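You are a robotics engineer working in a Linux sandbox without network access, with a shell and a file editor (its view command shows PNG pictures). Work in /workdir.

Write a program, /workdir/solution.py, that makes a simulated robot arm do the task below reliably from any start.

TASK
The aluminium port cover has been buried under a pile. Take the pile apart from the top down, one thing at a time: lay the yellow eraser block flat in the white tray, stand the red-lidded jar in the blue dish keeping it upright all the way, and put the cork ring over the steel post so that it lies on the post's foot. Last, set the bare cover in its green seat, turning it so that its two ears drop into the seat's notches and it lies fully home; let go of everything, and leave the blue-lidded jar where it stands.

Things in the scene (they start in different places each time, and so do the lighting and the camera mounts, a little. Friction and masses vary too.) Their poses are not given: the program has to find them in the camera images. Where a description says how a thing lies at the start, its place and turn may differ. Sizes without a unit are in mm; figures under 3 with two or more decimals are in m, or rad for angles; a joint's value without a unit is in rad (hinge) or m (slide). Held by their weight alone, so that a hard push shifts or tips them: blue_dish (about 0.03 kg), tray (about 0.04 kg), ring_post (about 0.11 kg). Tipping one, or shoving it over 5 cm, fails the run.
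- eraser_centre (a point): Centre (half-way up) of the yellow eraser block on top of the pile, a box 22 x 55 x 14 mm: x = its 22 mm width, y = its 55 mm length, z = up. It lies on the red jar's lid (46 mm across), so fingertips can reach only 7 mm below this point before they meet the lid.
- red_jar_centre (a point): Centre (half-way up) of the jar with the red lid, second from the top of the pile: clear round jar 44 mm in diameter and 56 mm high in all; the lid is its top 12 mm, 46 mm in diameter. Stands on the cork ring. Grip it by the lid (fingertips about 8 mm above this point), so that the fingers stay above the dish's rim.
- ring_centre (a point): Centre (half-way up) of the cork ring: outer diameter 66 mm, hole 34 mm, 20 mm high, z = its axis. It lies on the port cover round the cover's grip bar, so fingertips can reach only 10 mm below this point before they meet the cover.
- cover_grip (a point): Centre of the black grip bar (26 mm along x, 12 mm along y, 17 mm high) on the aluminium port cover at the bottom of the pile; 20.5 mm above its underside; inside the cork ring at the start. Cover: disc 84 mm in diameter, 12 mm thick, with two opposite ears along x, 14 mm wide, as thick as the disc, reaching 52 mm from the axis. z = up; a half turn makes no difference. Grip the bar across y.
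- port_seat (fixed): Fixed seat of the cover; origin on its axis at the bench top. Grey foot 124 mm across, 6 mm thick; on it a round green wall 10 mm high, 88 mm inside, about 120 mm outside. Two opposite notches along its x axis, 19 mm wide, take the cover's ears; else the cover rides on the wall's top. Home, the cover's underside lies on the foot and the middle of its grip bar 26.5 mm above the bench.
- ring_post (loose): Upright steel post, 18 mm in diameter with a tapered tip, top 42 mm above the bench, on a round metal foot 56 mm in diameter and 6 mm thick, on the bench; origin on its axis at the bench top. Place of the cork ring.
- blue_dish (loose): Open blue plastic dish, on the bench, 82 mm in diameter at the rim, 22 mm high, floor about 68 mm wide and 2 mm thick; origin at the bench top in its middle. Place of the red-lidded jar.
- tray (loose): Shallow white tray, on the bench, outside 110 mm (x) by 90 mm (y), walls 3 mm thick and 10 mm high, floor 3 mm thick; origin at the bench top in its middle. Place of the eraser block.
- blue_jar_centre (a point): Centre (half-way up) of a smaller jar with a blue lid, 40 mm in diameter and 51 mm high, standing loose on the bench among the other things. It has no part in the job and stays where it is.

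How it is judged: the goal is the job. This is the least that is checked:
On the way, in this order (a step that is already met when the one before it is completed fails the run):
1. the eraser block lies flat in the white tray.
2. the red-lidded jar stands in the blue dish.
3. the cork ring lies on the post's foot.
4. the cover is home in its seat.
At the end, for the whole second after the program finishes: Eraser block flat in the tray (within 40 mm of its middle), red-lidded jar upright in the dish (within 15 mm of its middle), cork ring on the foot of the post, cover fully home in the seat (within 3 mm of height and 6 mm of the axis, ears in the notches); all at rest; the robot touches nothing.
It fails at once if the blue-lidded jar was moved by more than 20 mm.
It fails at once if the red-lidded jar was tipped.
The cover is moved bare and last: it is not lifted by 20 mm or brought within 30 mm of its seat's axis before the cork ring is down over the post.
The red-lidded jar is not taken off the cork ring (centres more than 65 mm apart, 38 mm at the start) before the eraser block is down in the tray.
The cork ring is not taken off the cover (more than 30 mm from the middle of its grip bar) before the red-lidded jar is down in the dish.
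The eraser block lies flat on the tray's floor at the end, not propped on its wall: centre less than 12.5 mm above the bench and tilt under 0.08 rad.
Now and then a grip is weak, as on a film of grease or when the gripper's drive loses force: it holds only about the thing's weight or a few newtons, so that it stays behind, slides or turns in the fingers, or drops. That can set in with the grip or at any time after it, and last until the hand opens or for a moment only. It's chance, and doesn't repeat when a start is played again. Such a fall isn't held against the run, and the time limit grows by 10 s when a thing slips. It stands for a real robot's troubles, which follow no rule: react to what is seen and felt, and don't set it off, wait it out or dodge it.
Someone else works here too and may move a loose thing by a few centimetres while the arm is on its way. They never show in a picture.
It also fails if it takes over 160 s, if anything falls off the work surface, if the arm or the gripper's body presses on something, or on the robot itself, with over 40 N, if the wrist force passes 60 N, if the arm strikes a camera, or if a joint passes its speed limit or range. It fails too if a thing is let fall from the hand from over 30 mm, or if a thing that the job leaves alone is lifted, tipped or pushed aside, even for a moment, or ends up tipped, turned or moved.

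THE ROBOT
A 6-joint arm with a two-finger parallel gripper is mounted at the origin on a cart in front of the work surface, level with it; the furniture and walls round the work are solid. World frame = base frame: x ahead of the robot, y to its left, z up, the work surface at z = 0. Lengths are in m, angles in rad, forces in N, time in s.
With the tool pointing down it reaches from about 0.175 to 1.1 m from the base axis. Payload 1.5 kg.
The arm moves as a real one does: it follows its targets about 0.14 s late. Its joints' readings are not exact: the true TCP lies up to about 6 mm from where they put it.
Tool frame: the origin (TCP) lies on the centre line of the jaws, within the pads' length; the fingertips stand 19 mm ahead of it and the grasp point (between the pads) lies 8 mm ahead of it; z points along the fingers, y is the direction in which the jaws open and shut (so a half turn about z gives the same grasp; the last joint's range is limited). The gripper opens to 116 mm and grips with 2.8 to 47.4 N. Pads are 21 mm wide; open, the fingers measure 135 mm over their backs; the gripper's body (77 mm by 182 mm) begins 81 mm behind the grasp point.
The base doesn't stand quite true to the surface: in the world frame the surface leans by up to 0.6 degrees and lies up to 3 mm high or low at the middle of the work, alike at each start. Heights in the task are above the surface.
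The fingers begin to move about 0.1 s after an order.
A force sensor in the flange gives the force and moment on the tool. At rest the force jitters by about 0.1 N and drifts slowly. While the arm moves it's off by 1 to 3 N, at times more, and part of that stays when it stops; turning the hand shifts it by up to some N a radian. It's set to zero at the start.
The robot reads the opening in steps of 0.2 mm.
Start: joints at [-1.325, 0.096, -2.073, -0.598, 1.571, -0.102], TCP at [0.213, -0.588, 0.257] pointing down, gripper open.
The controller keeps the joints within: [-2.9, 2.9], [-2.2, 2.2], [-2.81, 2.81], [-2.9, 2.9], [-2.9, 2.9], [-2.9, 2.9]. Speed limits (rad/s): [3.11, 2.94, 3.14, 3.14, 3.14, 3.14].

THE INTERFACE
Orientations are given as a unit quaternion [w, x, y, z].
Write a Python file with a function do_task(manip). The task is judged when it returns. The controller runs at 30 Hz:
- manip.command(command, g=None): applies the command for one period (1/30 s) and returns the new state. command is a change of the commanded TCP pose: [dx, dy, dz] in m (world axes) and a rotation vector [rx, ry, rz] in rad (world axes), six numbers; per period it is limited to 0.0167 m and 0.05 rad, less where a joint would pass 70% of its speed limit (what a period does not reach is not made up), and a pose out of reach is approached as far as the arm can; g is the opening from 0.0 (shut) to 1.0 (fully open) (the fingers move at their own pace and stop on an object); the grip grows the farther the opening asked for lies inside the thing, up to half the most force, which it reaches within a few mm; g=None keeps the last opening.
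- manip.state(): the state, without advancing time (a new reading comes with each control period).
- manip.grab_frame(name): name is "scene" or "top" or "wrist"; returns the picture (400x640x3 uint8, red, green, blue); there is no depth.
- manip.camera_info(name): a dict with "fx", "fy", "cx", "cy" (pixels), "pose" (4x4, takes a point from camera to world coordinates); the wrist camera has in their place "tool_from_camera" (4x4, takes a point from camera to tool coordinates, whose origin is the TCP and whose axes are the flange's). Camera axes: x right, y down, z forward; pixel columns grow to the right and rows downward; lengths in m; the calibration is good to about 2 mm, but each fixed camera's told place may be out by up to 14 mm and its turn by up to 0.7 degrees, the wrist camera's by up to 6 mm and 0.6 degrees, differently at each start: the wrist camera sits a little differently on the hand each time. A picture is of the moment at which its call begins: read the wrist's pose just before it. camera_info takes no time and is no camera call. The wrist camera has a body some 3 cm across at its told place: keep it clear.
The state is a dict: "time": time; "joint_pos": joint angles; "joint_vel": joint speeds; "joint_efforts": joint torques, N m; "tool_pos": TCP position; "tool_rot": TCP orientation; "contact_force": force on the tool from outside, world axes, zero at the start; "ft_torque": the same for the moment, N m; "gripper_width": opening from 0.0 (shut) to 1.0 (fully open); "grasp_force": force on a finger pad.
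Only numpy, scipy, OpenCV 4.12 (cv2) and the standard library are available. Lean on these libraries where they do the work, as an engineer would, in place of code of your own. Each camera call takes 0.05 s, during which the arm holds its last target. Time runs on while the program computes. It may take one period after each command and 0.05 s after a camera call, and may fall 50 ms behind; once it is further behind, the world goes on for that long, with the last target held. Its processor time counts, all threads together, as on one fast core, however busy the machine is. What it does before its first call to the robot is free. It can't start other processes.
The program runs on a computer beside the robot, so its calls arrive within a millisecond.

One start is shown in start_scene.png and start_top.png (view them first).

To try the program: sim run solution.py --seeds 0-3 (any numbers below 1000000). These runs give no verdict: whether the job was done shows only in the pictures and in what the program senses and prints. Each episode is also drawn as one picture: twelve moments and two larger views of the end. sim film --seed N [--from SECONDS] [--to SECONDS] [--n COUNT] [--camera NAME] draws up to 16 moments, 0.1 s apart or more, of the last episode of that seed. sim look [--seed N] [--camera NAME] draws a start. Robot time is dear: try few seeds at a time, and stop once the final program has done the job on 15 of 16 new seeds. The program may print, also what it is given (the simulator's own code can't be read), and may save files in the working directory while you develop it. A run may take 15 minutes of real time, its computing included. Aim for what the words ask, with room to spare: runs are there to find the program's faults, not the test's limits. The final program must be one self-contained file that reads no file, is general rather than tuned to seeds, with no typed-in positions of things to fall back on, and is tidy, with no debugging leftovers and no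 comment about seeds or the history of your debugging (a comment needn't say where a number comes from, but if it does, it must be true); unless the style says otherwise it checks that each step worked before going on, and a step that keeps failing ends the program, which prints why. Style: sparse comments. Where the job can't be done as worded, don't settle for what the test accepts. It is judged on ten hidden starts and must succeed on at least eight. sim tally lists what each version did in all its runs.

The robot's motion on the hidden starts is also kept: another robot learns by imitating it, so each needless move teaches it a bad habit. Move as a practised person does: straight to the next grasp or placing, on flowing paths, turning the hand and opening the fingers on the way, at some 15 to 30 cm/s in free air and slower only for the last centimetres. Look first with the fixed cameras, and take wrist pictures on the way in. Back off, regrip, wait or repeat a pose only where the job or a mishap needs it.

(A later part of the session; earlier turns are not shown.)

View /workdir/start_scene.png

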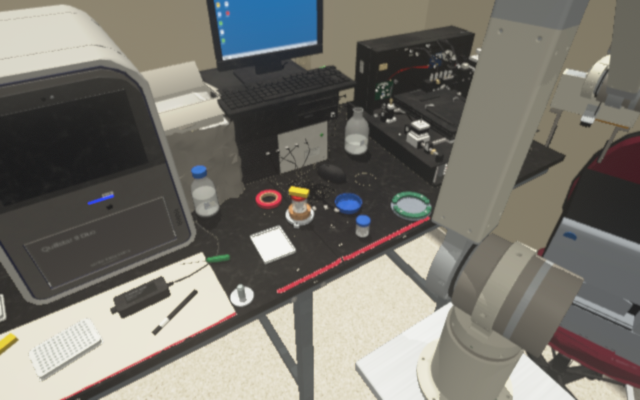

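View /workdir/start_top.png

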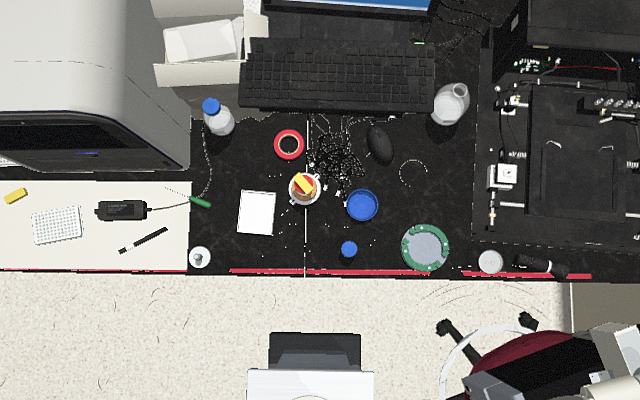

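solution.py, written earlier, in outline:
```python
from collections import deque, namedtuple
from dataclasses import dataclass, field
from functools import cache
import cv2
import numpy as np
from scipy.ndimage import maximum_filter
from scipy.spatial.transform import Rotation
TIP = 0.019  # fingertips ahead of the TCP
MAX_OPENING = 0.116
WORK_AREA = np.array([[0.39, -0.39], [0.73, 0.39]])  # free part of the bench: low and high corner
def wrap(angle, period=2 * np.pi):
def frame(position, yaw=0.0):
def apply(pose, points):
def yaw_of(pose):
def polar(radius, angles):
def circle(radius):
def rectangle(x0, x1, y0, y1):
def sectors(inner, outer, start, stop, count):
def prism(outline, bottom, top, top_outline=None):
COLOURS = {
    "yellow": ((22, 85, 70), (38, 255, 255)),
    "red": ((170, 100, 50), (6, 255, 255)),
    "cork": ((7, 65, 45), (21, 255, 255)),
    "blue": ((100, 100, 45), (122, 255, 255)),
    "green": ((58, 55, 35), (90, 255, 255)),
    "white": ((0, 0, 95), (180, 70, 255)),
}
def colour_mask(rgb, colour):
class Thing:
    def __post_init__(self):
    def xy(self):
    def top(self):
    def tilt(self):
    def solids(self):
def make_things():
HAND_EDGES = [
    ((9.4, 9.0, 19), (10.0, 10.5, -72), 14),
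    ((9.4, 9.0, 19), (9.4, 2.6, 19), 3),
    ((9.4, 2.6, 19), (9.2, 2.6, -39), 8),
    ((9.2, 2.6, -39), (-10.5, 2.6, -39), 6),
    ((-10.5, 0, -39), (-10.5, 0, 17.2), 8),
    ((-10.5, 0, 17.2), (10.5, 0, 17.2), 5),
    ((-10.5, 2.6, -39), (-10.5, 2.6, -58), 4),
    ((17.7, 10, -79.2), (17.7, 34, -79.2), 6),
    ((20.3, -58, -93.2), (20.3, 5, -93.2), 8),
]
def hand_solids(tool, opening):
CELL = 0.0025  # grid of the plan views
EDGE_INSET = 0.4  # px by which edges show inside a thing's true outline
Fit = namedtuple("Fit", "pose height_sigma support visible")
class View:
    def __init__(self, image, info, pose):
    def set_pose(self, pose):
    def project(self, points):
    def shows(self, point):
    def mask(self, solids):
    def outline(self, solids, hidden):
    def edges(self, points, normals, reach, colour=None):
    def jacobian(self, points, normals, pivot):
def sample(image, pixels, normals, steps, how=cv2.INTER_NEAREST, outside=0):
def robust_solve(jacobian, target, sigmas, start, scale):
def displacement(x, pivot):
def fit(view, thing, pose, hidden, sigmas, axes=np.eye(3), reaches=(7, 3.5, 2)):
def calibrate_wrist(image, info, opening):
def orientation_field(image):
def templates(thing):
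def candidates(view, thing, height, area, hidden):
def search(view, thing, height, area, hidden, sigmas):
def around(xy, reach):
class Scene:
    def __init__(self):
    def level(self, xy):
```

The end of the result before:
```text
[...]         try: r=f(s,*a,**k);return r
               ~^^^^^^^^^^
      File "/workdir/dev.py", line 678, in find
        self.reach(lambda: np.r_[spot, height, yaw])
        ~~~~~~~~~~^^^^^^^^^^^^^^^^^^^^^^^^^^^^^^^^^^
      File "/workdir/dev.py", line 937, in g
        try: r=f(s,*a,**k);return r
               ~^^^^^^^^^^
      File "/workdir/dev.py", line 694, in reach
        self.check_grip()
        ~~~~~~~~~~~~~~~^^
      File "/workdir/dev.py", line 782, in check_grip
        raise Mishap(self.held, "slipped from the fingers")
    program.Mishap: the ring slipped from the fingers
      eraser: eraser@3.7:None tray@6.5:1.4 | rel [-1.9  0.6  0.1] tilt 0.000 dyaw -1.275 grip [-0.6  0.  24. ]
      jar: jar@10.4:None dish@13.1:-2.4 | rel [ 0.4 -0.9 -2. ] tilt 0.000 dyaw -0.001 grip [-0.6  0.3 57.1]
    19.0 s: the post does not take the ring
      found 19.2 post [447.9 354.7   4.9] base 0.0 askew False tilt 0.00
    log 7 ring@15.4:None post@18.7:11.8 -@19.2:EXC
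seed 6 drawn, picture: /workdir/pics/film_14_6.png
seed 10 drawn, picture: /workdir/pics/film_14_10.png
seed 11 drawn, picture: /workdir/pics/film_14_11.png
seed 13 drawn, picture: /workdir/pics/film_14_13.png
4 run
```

```bash
cd /workdir; python3 show.py 7 ti 13.5 20; python3 show.py 7 s 17.6 19.3 | awk 'NR%2'; python3 show.py 10 t 0 8
```

View /workdir/m.png

```text
14.03 [ 541.8 -275.   102.6] ring True [ 471.  -169.2   14.9] -0.0 lev 3.8  ['jar', 'ring', 'cover', 'dish', 'blue jar']
14.25 [ 509.2 -225.   100.7] ring True [ 471.2 -169.1   14.1] -0.0 lev 3.4  ['ring', 'cover', 'blue jar']
14.60 [ 474.7 -171.    78.7] ring True [ 471.4 -169.1   15.4] -0.0 lev 3.8  ['ring', 'cover', 'blue jar']
16.35 [ 471.  -138.6   94. ] post False [448.  351.5   4.4] 0.0 lev 4.0 (array([-0.4,  0. , 23.6]), array([0., 0.])) ['blue jar']
17.20 [455.8  97.7 102.9] post False [448.  351.5   4.4] 0.0 lev 5.1 (array([-0.2,  0.1, 25.2]), array([0., 0.])) ['tray', 'seat']
17.78 [449.7 259.5 104.5] post True [447.9 354.    2.2] 0.0 lev 3.8 (array([-0.1,  0.1, 25.3]), array([0., 0.])) ['eraser', 'post', 'seat']
18.00 [447.6 317.2 104.4] post True [447.8 353.3   3. ] 0.0 lev 4.4 (array([-0.2,  0.1, 25.4]), array([0., 0.])) ['post']
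18.35 [446.6 351.1  77.9] post True [447.9 354.7   4.9] 0.0 lev 5.1 (array([-0.2,  0.1, 25.4]), array([0., 0.])) ['post']
18.97 [448.  354.9  48.3] None None   lev 5.1 (array([-5.5,  0.6, 37.6]), array([0.7, 0. ])) []
17.62 [451.5 213.1 103.9] [452.2 256.1 104.6] [449.9 309.3 104.6] [ 5.2 -2.3 -0.1] 64.3 4.3
17.68 [450.8 231.7 104.3] [451.3 274.8 104.6] [449.  328.  104.6] [ 4.7 -2.1 -0.6] 64.3 4.3
17.75 [450.1 250.2 104.5] [450.5 293.4 104.6] [448.2 346.6 104.6] [ 4.3 -3.6  0. ] 64.3 4.3
17.87 [448.8 283.4 104.5] [449.  325.  104.6] [447.8 354.2 102.6] [ 3.4 -2.3  0.6] 64.3 4.3
17.93 [448.3 300.5 104.5] [448.4 339.4 104.2] [447.8 354.2  89.3] [ 2.9 -2.3 -0.5] 64.3 4.3
18.00 [447.6 317.2 104.4] [447.8 351.5  99.7] [447.8 354.2  77.6] [ 3.6 -1.8 -0.3] 64.3 4.3
18.12 [447.1 340.  101.9] [447.7 354.2  90.8] [447.7 353.6  66.8] [ 4.3 -1.1  0.5] 64.3 4.3
18.18 [446.3 346.3  97.1] [447.6 354.4  82. ] [447.7 353.6  60.3] [ 4.3 -1.9  0.3] 64.3 4.3
18.25 [446.7 349.8  90.6] [447.6 354.3  73.8] [447.7 353.6  55.1] [ 4.2 -1.8  0.2] 64.3 4.3
18.32 [446.8 351.   82.3] [447.6 354.1  66.6] [447.7 353.6  50.9] [ 4.  -1.  -0.5] 64.3 4.3
18.43 [446.6 351.2  67.5] [447.6 354.   56.4] [447.9 354.9  45.6] [ 4.8 -1.7 -0.9] 65.3 0.0
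18.50 [446.3 351.1  60.8] [447.6 354.2  52. ] [447.9 354.9  43.8] [ 4.6 -2.4 -0.7] 65.5 0.0
18.57 [446.5 351.6  55.9] [447.6 354.6  48.5] [447.9 354.9  42.3] [ 4.  -2.1 -0.2] 65.5 0.0
18.63 [447.1 352.4  52.2] [447.7 355.   45.8] [447.9 354.9  40.9] [ 4.3 -2.1  0.2] 65.5 0.0
18.70 [447.5 353.3  49.2] [447.8 355.3  43.8] [447.9 354.9  39.6] [ 4.4 -2.4  0.5] 65.5 0.5
18.77 [448.  354.3  47.2] [447.8 355.4  48.6] [447.9 354.9  55.3] [ 3.1 -2.1  2.9] 65.5 1.5
18.83 [448.  354.7  46.4] [447.8 355.4  49.4] [447.9 354.9  68.6] [ 3.2 -2.5  2.7] 65.5 1.2
18.90 [448.  354.9  46.7] [447.8 355.4  52.6] [447.9 354.9  81.9] [ 3.9 -2.4  1.2] 65.5 0.5
18.97 [448.  354.9  48.3] [447.8 355.4  59.8] [447.9 354.9  90.8] [ 4.9 -2.1 -1.4] 65.5 0.3
19.08 [447.8 354.8  56.2] [447.8 355.3  79.3] [445.2 346.  114.1] [ 4.4 -2.1 -0.8] 65.5 0.0
19.15 [447.5 354.6  65.1] [447.5 354.4  91.3] [439.9 328.1 127.5] [ 4.  -1.1 -1.7] 63.9 0.0
19.22 [447.7 354.7  77.6] [446.2 350.  103.3] [434.6 310.2 140.8] [ 5.1 -2.5 -0.1] 58.3 0.0
3.50 [417.5 133.1 166.2] eraser True [473.7 243.8  89.2] 62.6 lev 7.4  ['eraser', 'tray', 'dish', 'post']
3.72 [434.5 189.6 159.4] eraser True [472.3 239.8  95. ] 62.2 lev 7.8  ['eraser', 'cover', 'tray', 'post']
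4.07 [468.3 238.9 145.4] eraser True [467.4 231.7  95.1] 62.3 lev 6.5  ['eraser', 'jar', 'cover', 'tray']
4.42 [470.1 239.3 136.3] eraser True [467.1 231.9  96.1] 62.2 lev 7.7  ['eraser', 'jar', 'cover', 'tray']
4.77 [469.6 232.5 141.1] eraser True [467.  231.5  96.3] 62.2 lev 6.7  ['eraser', 'jar', 'cover', 'tray']
6.12 [468.6 222.4 128. ] tray True [495.8  95.6   9.1] 167.0 lev 7.8 (array([-6.5, -0.3, 23.3]), array([-0.9, -0. ])) ['cover', 'tray']
6.57 [491.3 115.6 111.2] tray True [495.1  91.4   6.9] 167.1 lev 6.9 (array([-6.6, -0.3, 23.4]), array([-0.9, -0. ])) ['cover', 'tray', 'dish', 'post']
6.92 [492.6  87.1  61.1] tray True [495.4  94.6   5.2] 167.2 lev 5.4 (array([-6.5, -0.3, 23.3]), array([-0.9, -0. ])) ['tray', 'post']
7.97 [489.6  88.4  32.2] None None   lev 5.4  ['tray']
```

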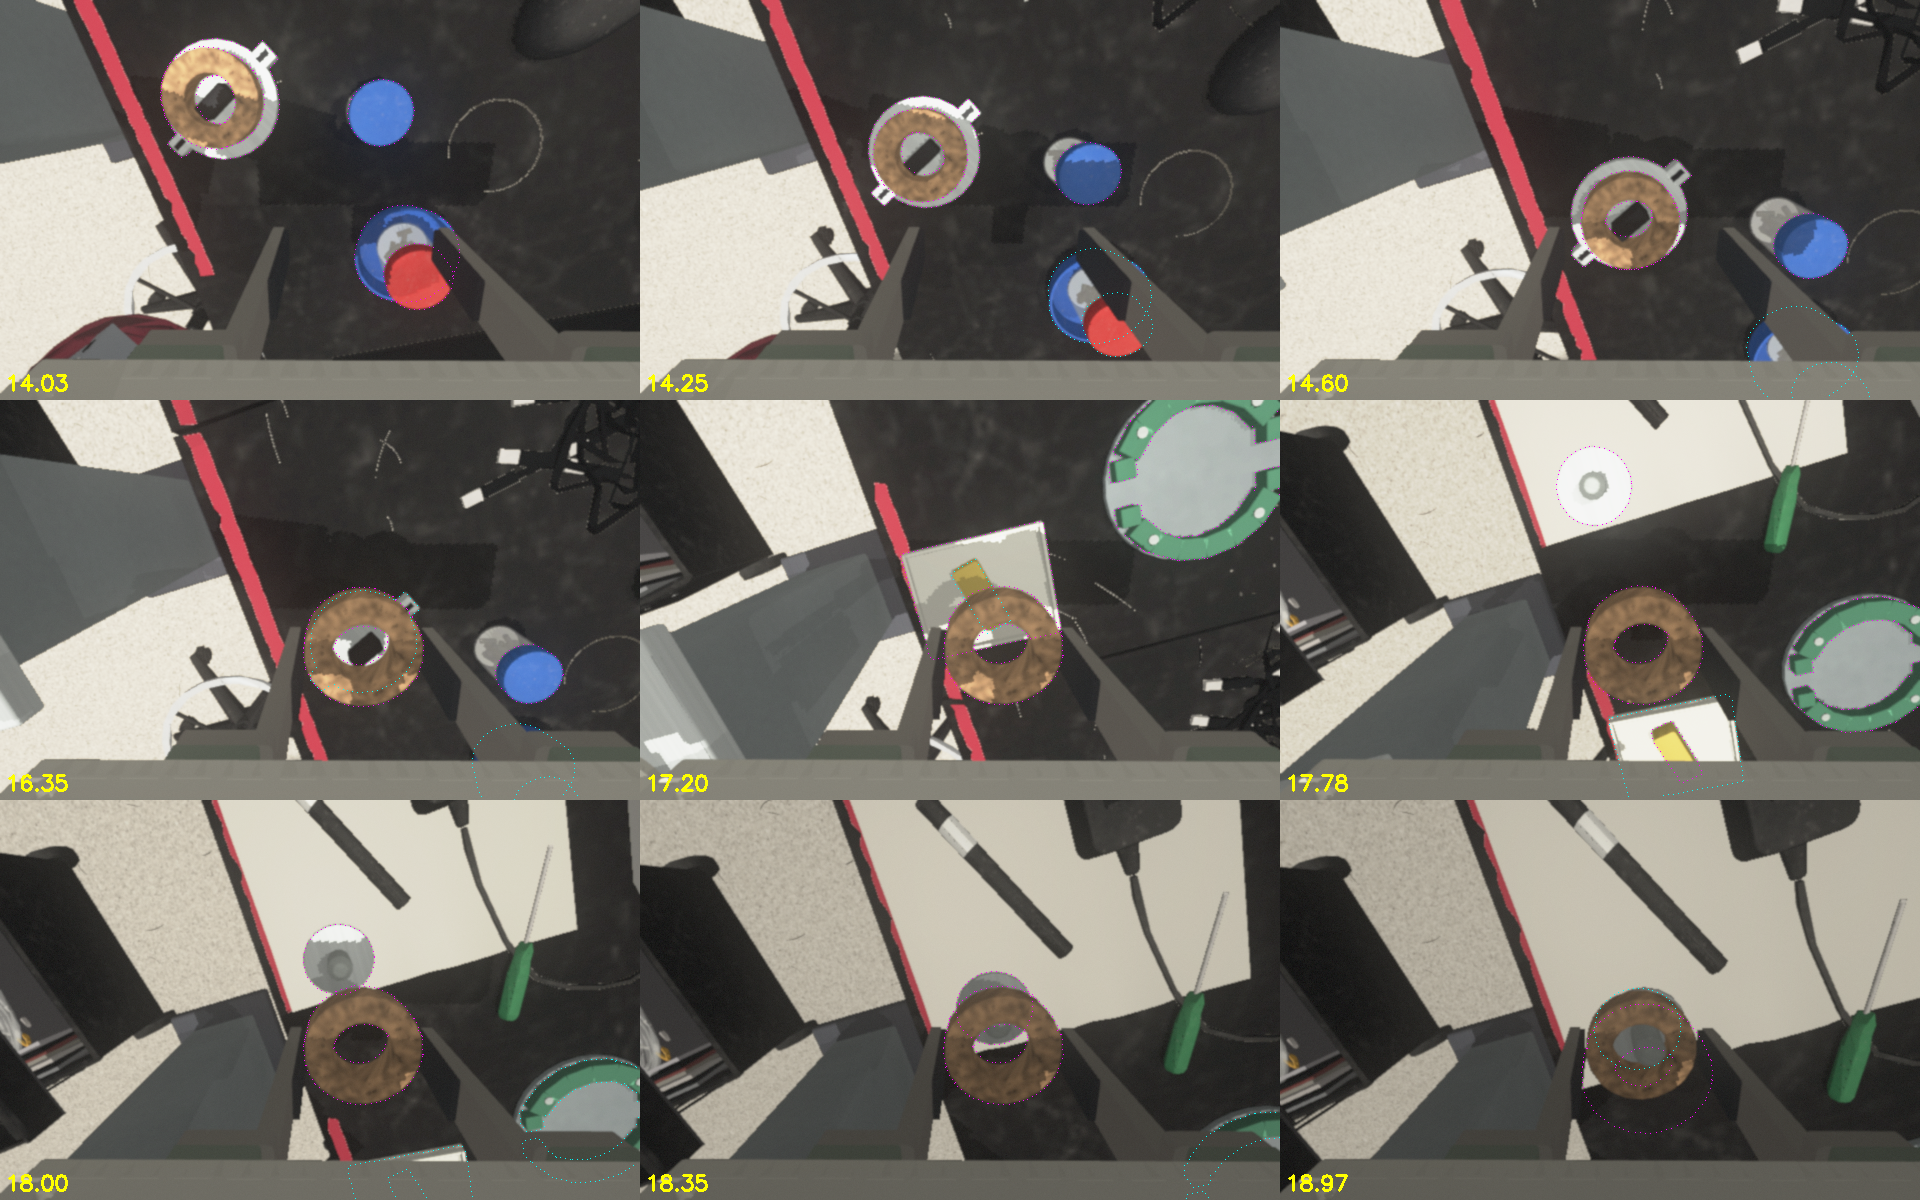

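```bash
cd /workdir; python3 show.py 7 s 15.3 17.3 | awk 'NR%3==0'; echo; python3 show.py 10 s 3.4 6.2 | awk 'NR%3==0';python3 show.py 10 i 3 8; python3 show.py 9 s 17.5 19.1 | awk 'NR%3==0'; python3 show.py 9 s 24 25.4 | awk 'NR%3==0'
```

View /workdir/m.png

```text
15.38 [ 471.5 -168.3   39.8] [ 471.3 -168.4   38.4] [ 471.4 -169.1   38.4] [ 4.2 -1.9  0.4] 89.9 0.0
15.48 [ 471.4 -168.3   39.3] [ 471.3 -168.4   38.4] [ 471.4 -169.1   38.4] [ 4.4 -1.8  0.3] 89.9 0.0
15.58 [ 471.5 -168.3   39.2] [ 471.3 -168.5   38.4] [ 471.4 -169.1   38.4] [ 4.4 -1.8  0.2] 81.9 0.0
15.68 [ 471.5 -168.3   39.3] [ 471.2 -168.5   38.4] [ 471.4 -169.1   38.4] [ 4.2 -1.8  0.2] 69.4 0.0
15.78 [ 471.5 -168.3   39.3] [ 471.2 -168.6   38.6] [ 471.4 -169.1   51.7] [ 4.4 -2.1 -0. ] 65.1 23.7
15.88 [ 471.5 -168.3   39.3] [ 471.2 -168.7   42.3] [ 471.4 -169.1   71.7] [ 4.4 -2.   0.1] 65.1 23.7
15.98 [ 471.5 -168.3   40.4] [ 471.2 -168.1   54.6] [ 470.4 -147.5   91.7] [ 4.2 -1.9 -1.2] 65.1 23.7
16.08 [ 470.1 -167.6   48.1] [ 470.9 -161.8   73.3] [ 469.2 -119.6  103.3] [ 4.1 -2.2 -1.5] 65.1 23.7
16.18 [ 470.  -165.2   64.7] [ 470.1 -143.4   91. ] [467.9 -91.6 103.3] [ 4.2 -3.  -1. ] 65.1 23.7
16.28 [ 470.7 -152.8   83.7] [ 468.9 -116.8  100.9] [466.7 -63.6 103.3] [ 3.1 -3.8 -1.1] 65.1 23.7
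16.43 [ 470.7 -116.3  101.7] [467.1 -75.6 103.3] [464.8 -21.7 103.3] [ 4.3 -1.4  0.6] 65.1 23.7
16.53 [469.3 -89.8 104.3] [465.8 -46.9 103.3] [463.5   6.3 103.2] [ 3.3 -1.6 -0.1] 64.3 5.7
16.63 [467.6 -61.2 104. ] [464.6 -18.9 103.3] [462.3  34.3 103.2] [ 4.6 -2.3 -0.5] 64.3 4.3
16.73 [466.  -32.7 103.6] [463.3   9.1 103.2] [461.   62.2 103.2] [ 4.7 -1.9 -0.6] 64.3 4.3
16.83 [464.6  -4.6 103.4] [462.   37.  103.2] [459.8  90.2 103.2] [ 3.6 -2.  -0.8] 64.3 4.3
16.93 [463.4  23.4 103.3] [460.8  65.  103.2] [458.5 118.2 103.2] [ 6.1 -3.   1.1] 64.3 4.3
17.03 [461.2  51.4 103.3] [459.5  93.  103.2] [457.3 146.2 103.1] [ 5.  -1.1 -1.3] 64.3 4.3
17.13 [457.5  79.2 103.1] [458.3 120.9 103.2] [456.  174.1 103.1] [ 3.7 -2.4 -0.6] 64.3 4.3
17.28 [454.8 121.5 102.9] [456.4 162.2 103.1] [454.1 216.1 104.6] [ 4.  -1.5  0.3] 64.3 4.3

3.47 [414.9 124.2 167.3] [430.3 163.7 163. ] [445.2 215.2 156.5] [-0.4 -0.   1.9] 46.0 0.0
3.62 [426.7 164.1 162.5] [442.3 203.7 158. ] [471.6 242.8 155. ] [-0.4 -0.5  0.9] 46.0 0.0
3.72 [434.5 189.6 159.4] [458.2 232.1 154.8] [473.7 243.8 142. ] [-2.1  1.  -0.1] 46.0 0.0
3.87 [451.6 223.9 155.5] [470.5 241.7 149.4] [472.3 239.8 133.7] [-1.1  1.6 -0.4] 46.0 0.0
3.97 [462.5 235.5 152. ] [472.8 241.4 141.1] [472.3 239.8 128.9] [-0.2  1.7  0.7] 46.0 0.0
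4.07 [468.3 238.9 145.4] [472.3 239.9 132. ] [472.3 239.8 124.5] [-0.8  0.2  0.4] 46.0 0.0
4.22 [470.  239.5 134.9] [472.3 239.8 133.3] [467.4 231.7 155.4] [-1.3  0.6  0. ] 46.0 0.0
4.32 [470.  239.5 133.4] [471.3 238.2 139.8] [467.4 231.7 144.4] [-0.7  0.7  0.7] 46.0 0.0
4.42 [470.1 239.3 136.3] [468.5 233.4 146.6] [467.4 231.7 134.2] [-0.6  1.1 -0.4] 46.0 0.0
4.57 [471.7 236.1 147.9] [467.4 231.7 140.2] [467.1 231.9 128.9] [-1.2  0.6  0.7] 46.0 0.0
4.67 [471.2 233.8 147.3] [467.3 231.8 133.6] [467.1 231.9 125.8] [-1.1  0.8  0.5] 46.0 0.0
4.77 [469.6 232.5 141.1] [467.2 231.9 127.8] [467.1 231.9 122.9] [-1.6  1.2  0.3] 46.0 0.0
4.92 [467.2 231.5 129.9] [467.1 231.9 124.6] [467.  231.5 120.6] [-1.3  0.7 -0.2] 46.0 0.0
5.02 [467.1 231.4 126.4] [467.1 231.7 122.4] [467.  231.5 118.6] [-1.1  0.   0.2] 46.0 0.0
5.12 [467.3 231.4 124.2] [467.  231.5 120.5] [467.  231.5 118.3] [-1.5  0.8  0.7] 46.0 0.0
5.22 [467.3 231.2 122.3] [467.  231.5 119. ] [467.  231.5 118.3] [-1.1  0.5  0. ] 46.0 0.0
5.32 [467.1 231.1 120.5] [466.9 231.5 118.4] [467.  231.5 118.3] [-1.4  0.7  0.3] 46.0 0.0
5.42 [467.  231.  119.5] [466.9 231.5 118.3] [467.  231.5 118.3] [-1.2  0.7  0.4] 46.0 0.0
5.52 [467.  231.  119.2] [466.9 231.6 118.3] [467.  231.5 118.3] [-1.1  0.7  0.7] 44.5 0.0
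5.62 [467.1 231.1 119.3] [466.9 231.6 118.3] [467.  231.5 118.3] [-1.   0.7  0.2] 33.9 0.0
5.72 [467.1 231.1 119.3] [466.9 231.6 118.3] [467.  231.5 118.3] [-1.1  0.6  0.3] 21.5 24.2
5.82 [467.1 231.1 119.3] [466.9 231.6 119.1] [467.7 228.2 136.8] [-1.3  0.7  0.6] 21.4 23.7
5.92 [467.1 231.1 119.3] [467.2 230.1 124.4] [473.3 200.8 136.8] [-1.   0.4  0.4] 21.4 23.7
6.02 [466.8 229.7 120.8] [469.3 220.  132.5] [479.  173.4 136.8] [-1.2  1.1 -1. ] 21.4 23.7
6.12 [468.6 222.4 128. ] [475.4 190.9 136.5] [486.6 137.  123.6] [-1.5  1.9  0.1] 21.4 23.7
17.57 [ 521.5 -225.1  107.3] [ 504.7 -270.7  101.7] [ 499.4 -288.    77. ] [ 0.2  0.8 -1.5] 64.6 23.7
17.72 [ 508.6 -261.8  104.9] [ 500.1 -285.3   89.7] [ 500.1 -287.7   62.9] [-0.7 -0.3  0. ] 64.6 23.7
17.82 [ 504.9 -277.7   97.8] [ 499.7 -287.4   75. ] [ 500.1 -287.7   54.7] [-1.5  0.1  0.5] 64.6 23.7
17.92 [ 502.4 -284.1   83.5] [ 500.  -287.2   60. ] [ 500.1 -287.7   47.1] [-1.2 -1.2  0.2] 64.6 23.7
18.07 [ 501.  -285.    63.3] [ 499.9 -287.3   51.6] [ 499.9 -288.1   42.8] [-1.1  0.4  0.1] 65.0 11.5
18.17 [ 500.7 -285.5   55.1] [ 499.9 -287.5   46.5] [ 499.9 -288.1   40.3] [-1.1 -0.5 -0.2] 65.3 7.2
18.27 [ 500.2 -286.1   49.2] [ 499.8 -287.6   42.9] [ 499.9 -288.1   38.3] [-1.1 -0.2 -0.5] 65.3 6.7
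18.37 [ 500.1 -287.1   45.3] [ 499.8 -287.7   40.2] [ 499.9 -288.1   36.3] [-1.6  0.4 -0.2] 65.3 6.7
18.47 [ 500.3 -287.9   42.5] [ 499.8 -287.7   38.1] [ 499.9 -288.1   34.3] [-1.   0.6 -0.3] 65.3 6.8
18.57 [ 500.2 -288.2   40.2] [ 499.7 -287.7   36.1] [ 499.9 -288.1   32.3] [-0.9  0.5 -0.2] 65.3 6.9
18.67 [ 500.1 -288.3   38. ] [ 499.7 -287.7   34.1] [ 499.9 -288.1   30.3] [-1.1  0.2 -0.2] 65.3 6.9
18.77 [ 500.  -288.3   35.9] [ 499.7 -287.7   32.2] [ 499.9 -288.1   30. ] [-1.   0.2 -0.4] 65.3 7.0
18.87 [ 499.9 -288.2   33.8] [ 499.7 -287.7   30.7] [ 499.9 -288.1   30. ] [-1.5  0.2 -0.6] 65.3 7.1
18.97 [ 500.7 -288.8   33.1] [ 499.7 -287.7   33.8] [ 499.9 -288.1   33.8] [-2.3  1.1  6.9] 65.3 7.0
19.07 [ 500.7 -288.8   33.2] [ 499.7 -287.6   33.8] [ 499.9 -288.1   33.8] [-1.   0.2  0.6] 69.8 0.0
24.07 [469.6 163.5  66.5] [468.2 163.9  65.4] [468.4 163.2  65.4] [-4.  -1.1 -0.7] 11.8 23.7
24.17 [469.2 163.4  66.3] [468.1 163.7  65.4] [468.4 163.2  65.4] [-4.1 -1.4 -0.9] 12.0 9.0
24.32 [468.6 163.3  66. ] [468.  163.7  65.3] [467.9 163.1  61. ] [-3.9 -1.  -1.1] 12.0 7.4
24.42 [468.4 163.2  65.9] [467.8 163.7  63.9] [467.9 163.1  56.8] [-4.1 -1.3 -1. ] 12.0 7.4
24.52 [468.7 163.3  66. ] [467.6 163.6  59.4] [467.9 163.1  53. ] [-4.  -1.3 -0.9] 12.0 7.5
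24.67 [468.4 163.2  61.6] [467.5 163.6  55.3] [467.9 163.   50.6] [-4.3 -0.6 -1.3] 12.0 7.6
24.77 [467.8 163.1  57.4] [467.5 163.5  52.6] [467.9 163.   48.6] [-4.8 -1.3 -1.1] 12.0 7.7
24.87 [467.4 163.   54.1] [467.5 163.5  50.5] [467.9 163.   46.6] [-4.  -1.4 -1.5] 12.0 7.8
24.97 [467.3 163.   51.7] [467.5 163.5  48.5] [467.9 163.   44.6] [-3.8 -1.4 -1.1] 12.0 7.8
25.07 [467.3 163.   49.8] [467.5 163.5  46.5] [467.9 163.   42.6] [-4.1 -0.8 -0.8] 12.0 7.9
25.17 [467.2 163.   47.8] [467.6 163.5  44.5] [467.9 163.   42.4] [-3.8 -0.5 -1. ] 12.0 7.9
25.27 [468.1 163.2  46.7] [467.6 163.5  47.3] [467.9 163.   47.3] [-6.7 -1.8 13.4] 12.0 8.0
25.37 [468.1 163.2  46.4] [467.6 163.5  47.3] [467.9 163.   47.3] [-5.1 -1.1 -0.2] 13.5 0.0
```

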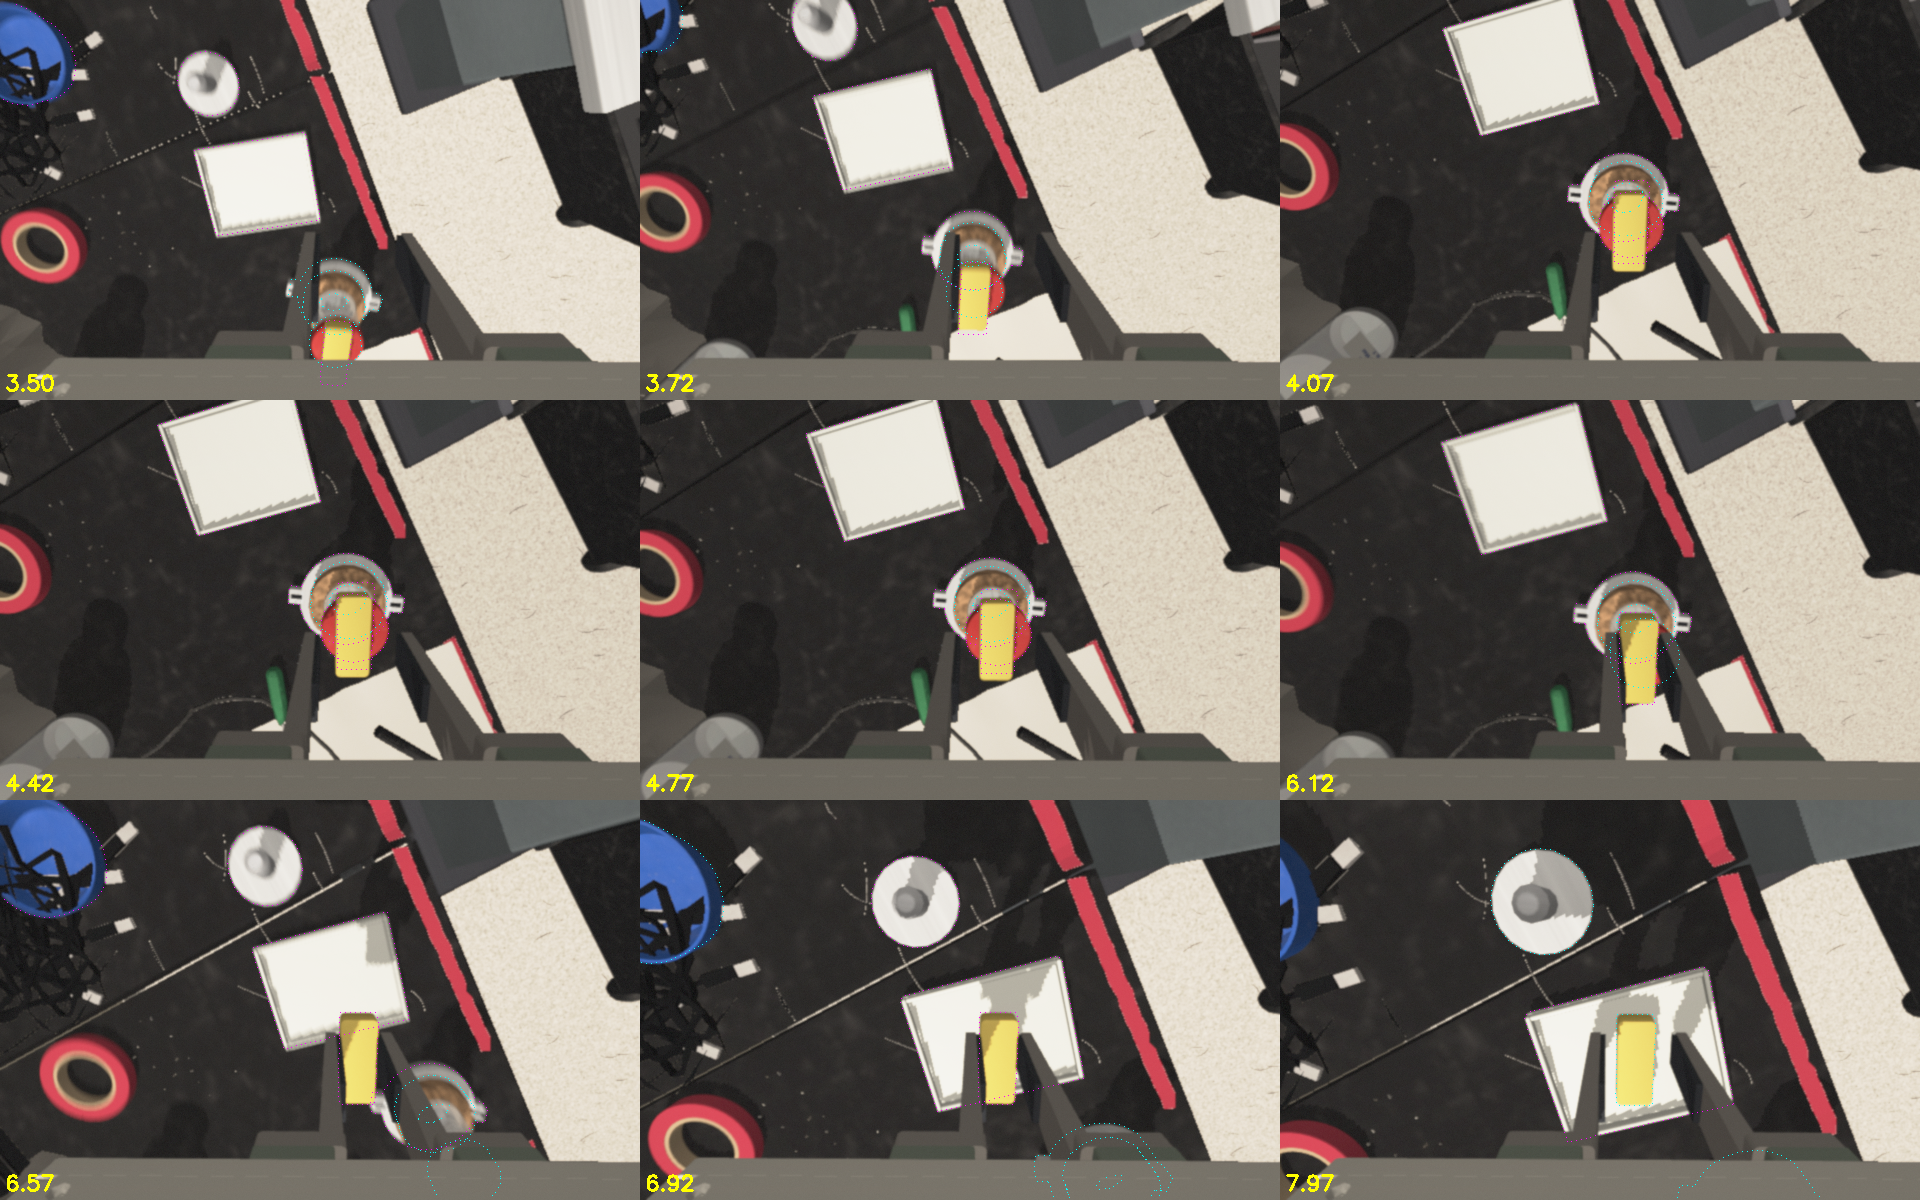

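```bash
cd /workdir; cat > hue.py <<'E'
import sys,pickle,glob
from solution import *
def tool(s):
    W=frame(s['tool_pos']);W[:3,:3]=Rotation.from_quat(s['tool_rot'],scalar_first=True).as_matrix();return W
sc=Scene();th=sc.things
for i in map(int,sys.argv[1:]):
  L=pickle.load(open(f'logs/{i}.pk','rb'));P={n:[] for n in th}
  for f in L['fr']:
    if 'target' not in f:continue
    W=tool(f['st']);v=View(f['im'],f['info'],W@f['mount']);hsv=cv2.cvtColor(v.image,cv2.COLOR_RGB2HSV)
    for n in th:th[n].pose=f['poses'][n]
    hand=hand_solids(W,f['st']['gripper_width']*.116)
    for n in ([f['held']] if f['held'] else [])+[n for n in f['seen'] if n in('dish','seat','tray','post')]:
        t=th[n];m=cv2.erode(v.mask([apply(t.pose,p) for p in t.parts]),None,iterations=2)&(1-cv2.dilate(sc.hidden(v,hand,t,t.pose[2,3]),None,iterations=3));P[n].append(hsv[m>0])
  o=[]
  for n in('eraser','ring','jar','cover','seat','dish'):
    if not P[n]:continue
    p=np.vstack(P[n]).astype(int);p[:,0]=(p[:,0]+20)%180-20;q=np.percentile(p,[2,98],axis=0).astype(int);o.append(f"{n[:3]} H{q[0,0]}-{q[1,0]} S{q[0,1]}-{q[1,1]} V{q[0,2]}")
  print(i,' | '.join(o))
E
python3 hue.py 0 2 3 4 5 6 7 8 9 10
```

```text
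0 era H23-30 S72-139 V136 | rin H14-15 S94-109 V90 | jar H0-2 S153-173 V119 | cov H15-30 S3-13 V138 | sea H48-73 S7-93 V66 | dis H109-111 S143-171 V96
2 era H23-26 S124-140 V132 | rin H13-15 S97-112 V81 | jar H1-2 S153-169 V105 | cov H20-30 S2-14 V120 | sea H19-73 S12-90 V72 | dis H104-110 S125-167 V95
3 era H23-28 S121-143 V117 | rin H14-15 S103-118 V79 | jar H1-1 S159-173 V102 | cov H20-30 S5-13 V109 | sea H30-72 S14-92 V56 | dis H108-111 S141-169 V71
4 era H21-29 S103-144 V167 | rin H13-27 S58-119 V130 | jar H0-2 S155-171 V128 | cov H24-28 S15-26 V134 | sea H35-69 S21-87 V79 | dis H108-111 S130-168 V90
5 era H22-24 S138-146 V120 | rin H14-24 S80-118 V82 | jar H1-2 S161-175 V110 | cov H24-100 S6-19 V134 | sea H15-71 S17-93 V68 | dis H108-110 S139-170 V80
6 era H22-29 S106-142 V133 | rin H13-15 S91-116 V75 | jar H0-1 S150-169 V110 | cov H9-105 S2-18 V154 | sea H6-72 S9-90 V51 | dis H109-113 S134-170 V88
7 era H23-28 S108-139 V145 | rin H14-16 S87-109 V81 | jar H0-2 S148-165 V118 | sea H53-73 S13-92 V79 | dis H109-111 S140-169 V90
8 era H22-28 S117-146 V165 | rin H15-17 S108-119 V95 | jar H1-2 S160-177 V124 | cov H0-27 S0-20 V163 | sea H38-71 S13-90 V86 | dis H108-110 S139-169 V78
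9 era H23-31 S118-144 V123 | rin H16-21 S92-114 V80 | jar H1-1 S156-177 V124 | cov H24-90 S1-8 V140 | sea H15-74 S7-95 V68 | dis H109-110 S147-174 V92
10 era H22-27 S127-144 V123 | rin H14-16 S96-115 V86 | jar H1-2 S145-174 V115 | cov H16-23 S7-18 V156 | sea H33-74 S11-91 V84 | dis H0-150 S0-170 V27
```

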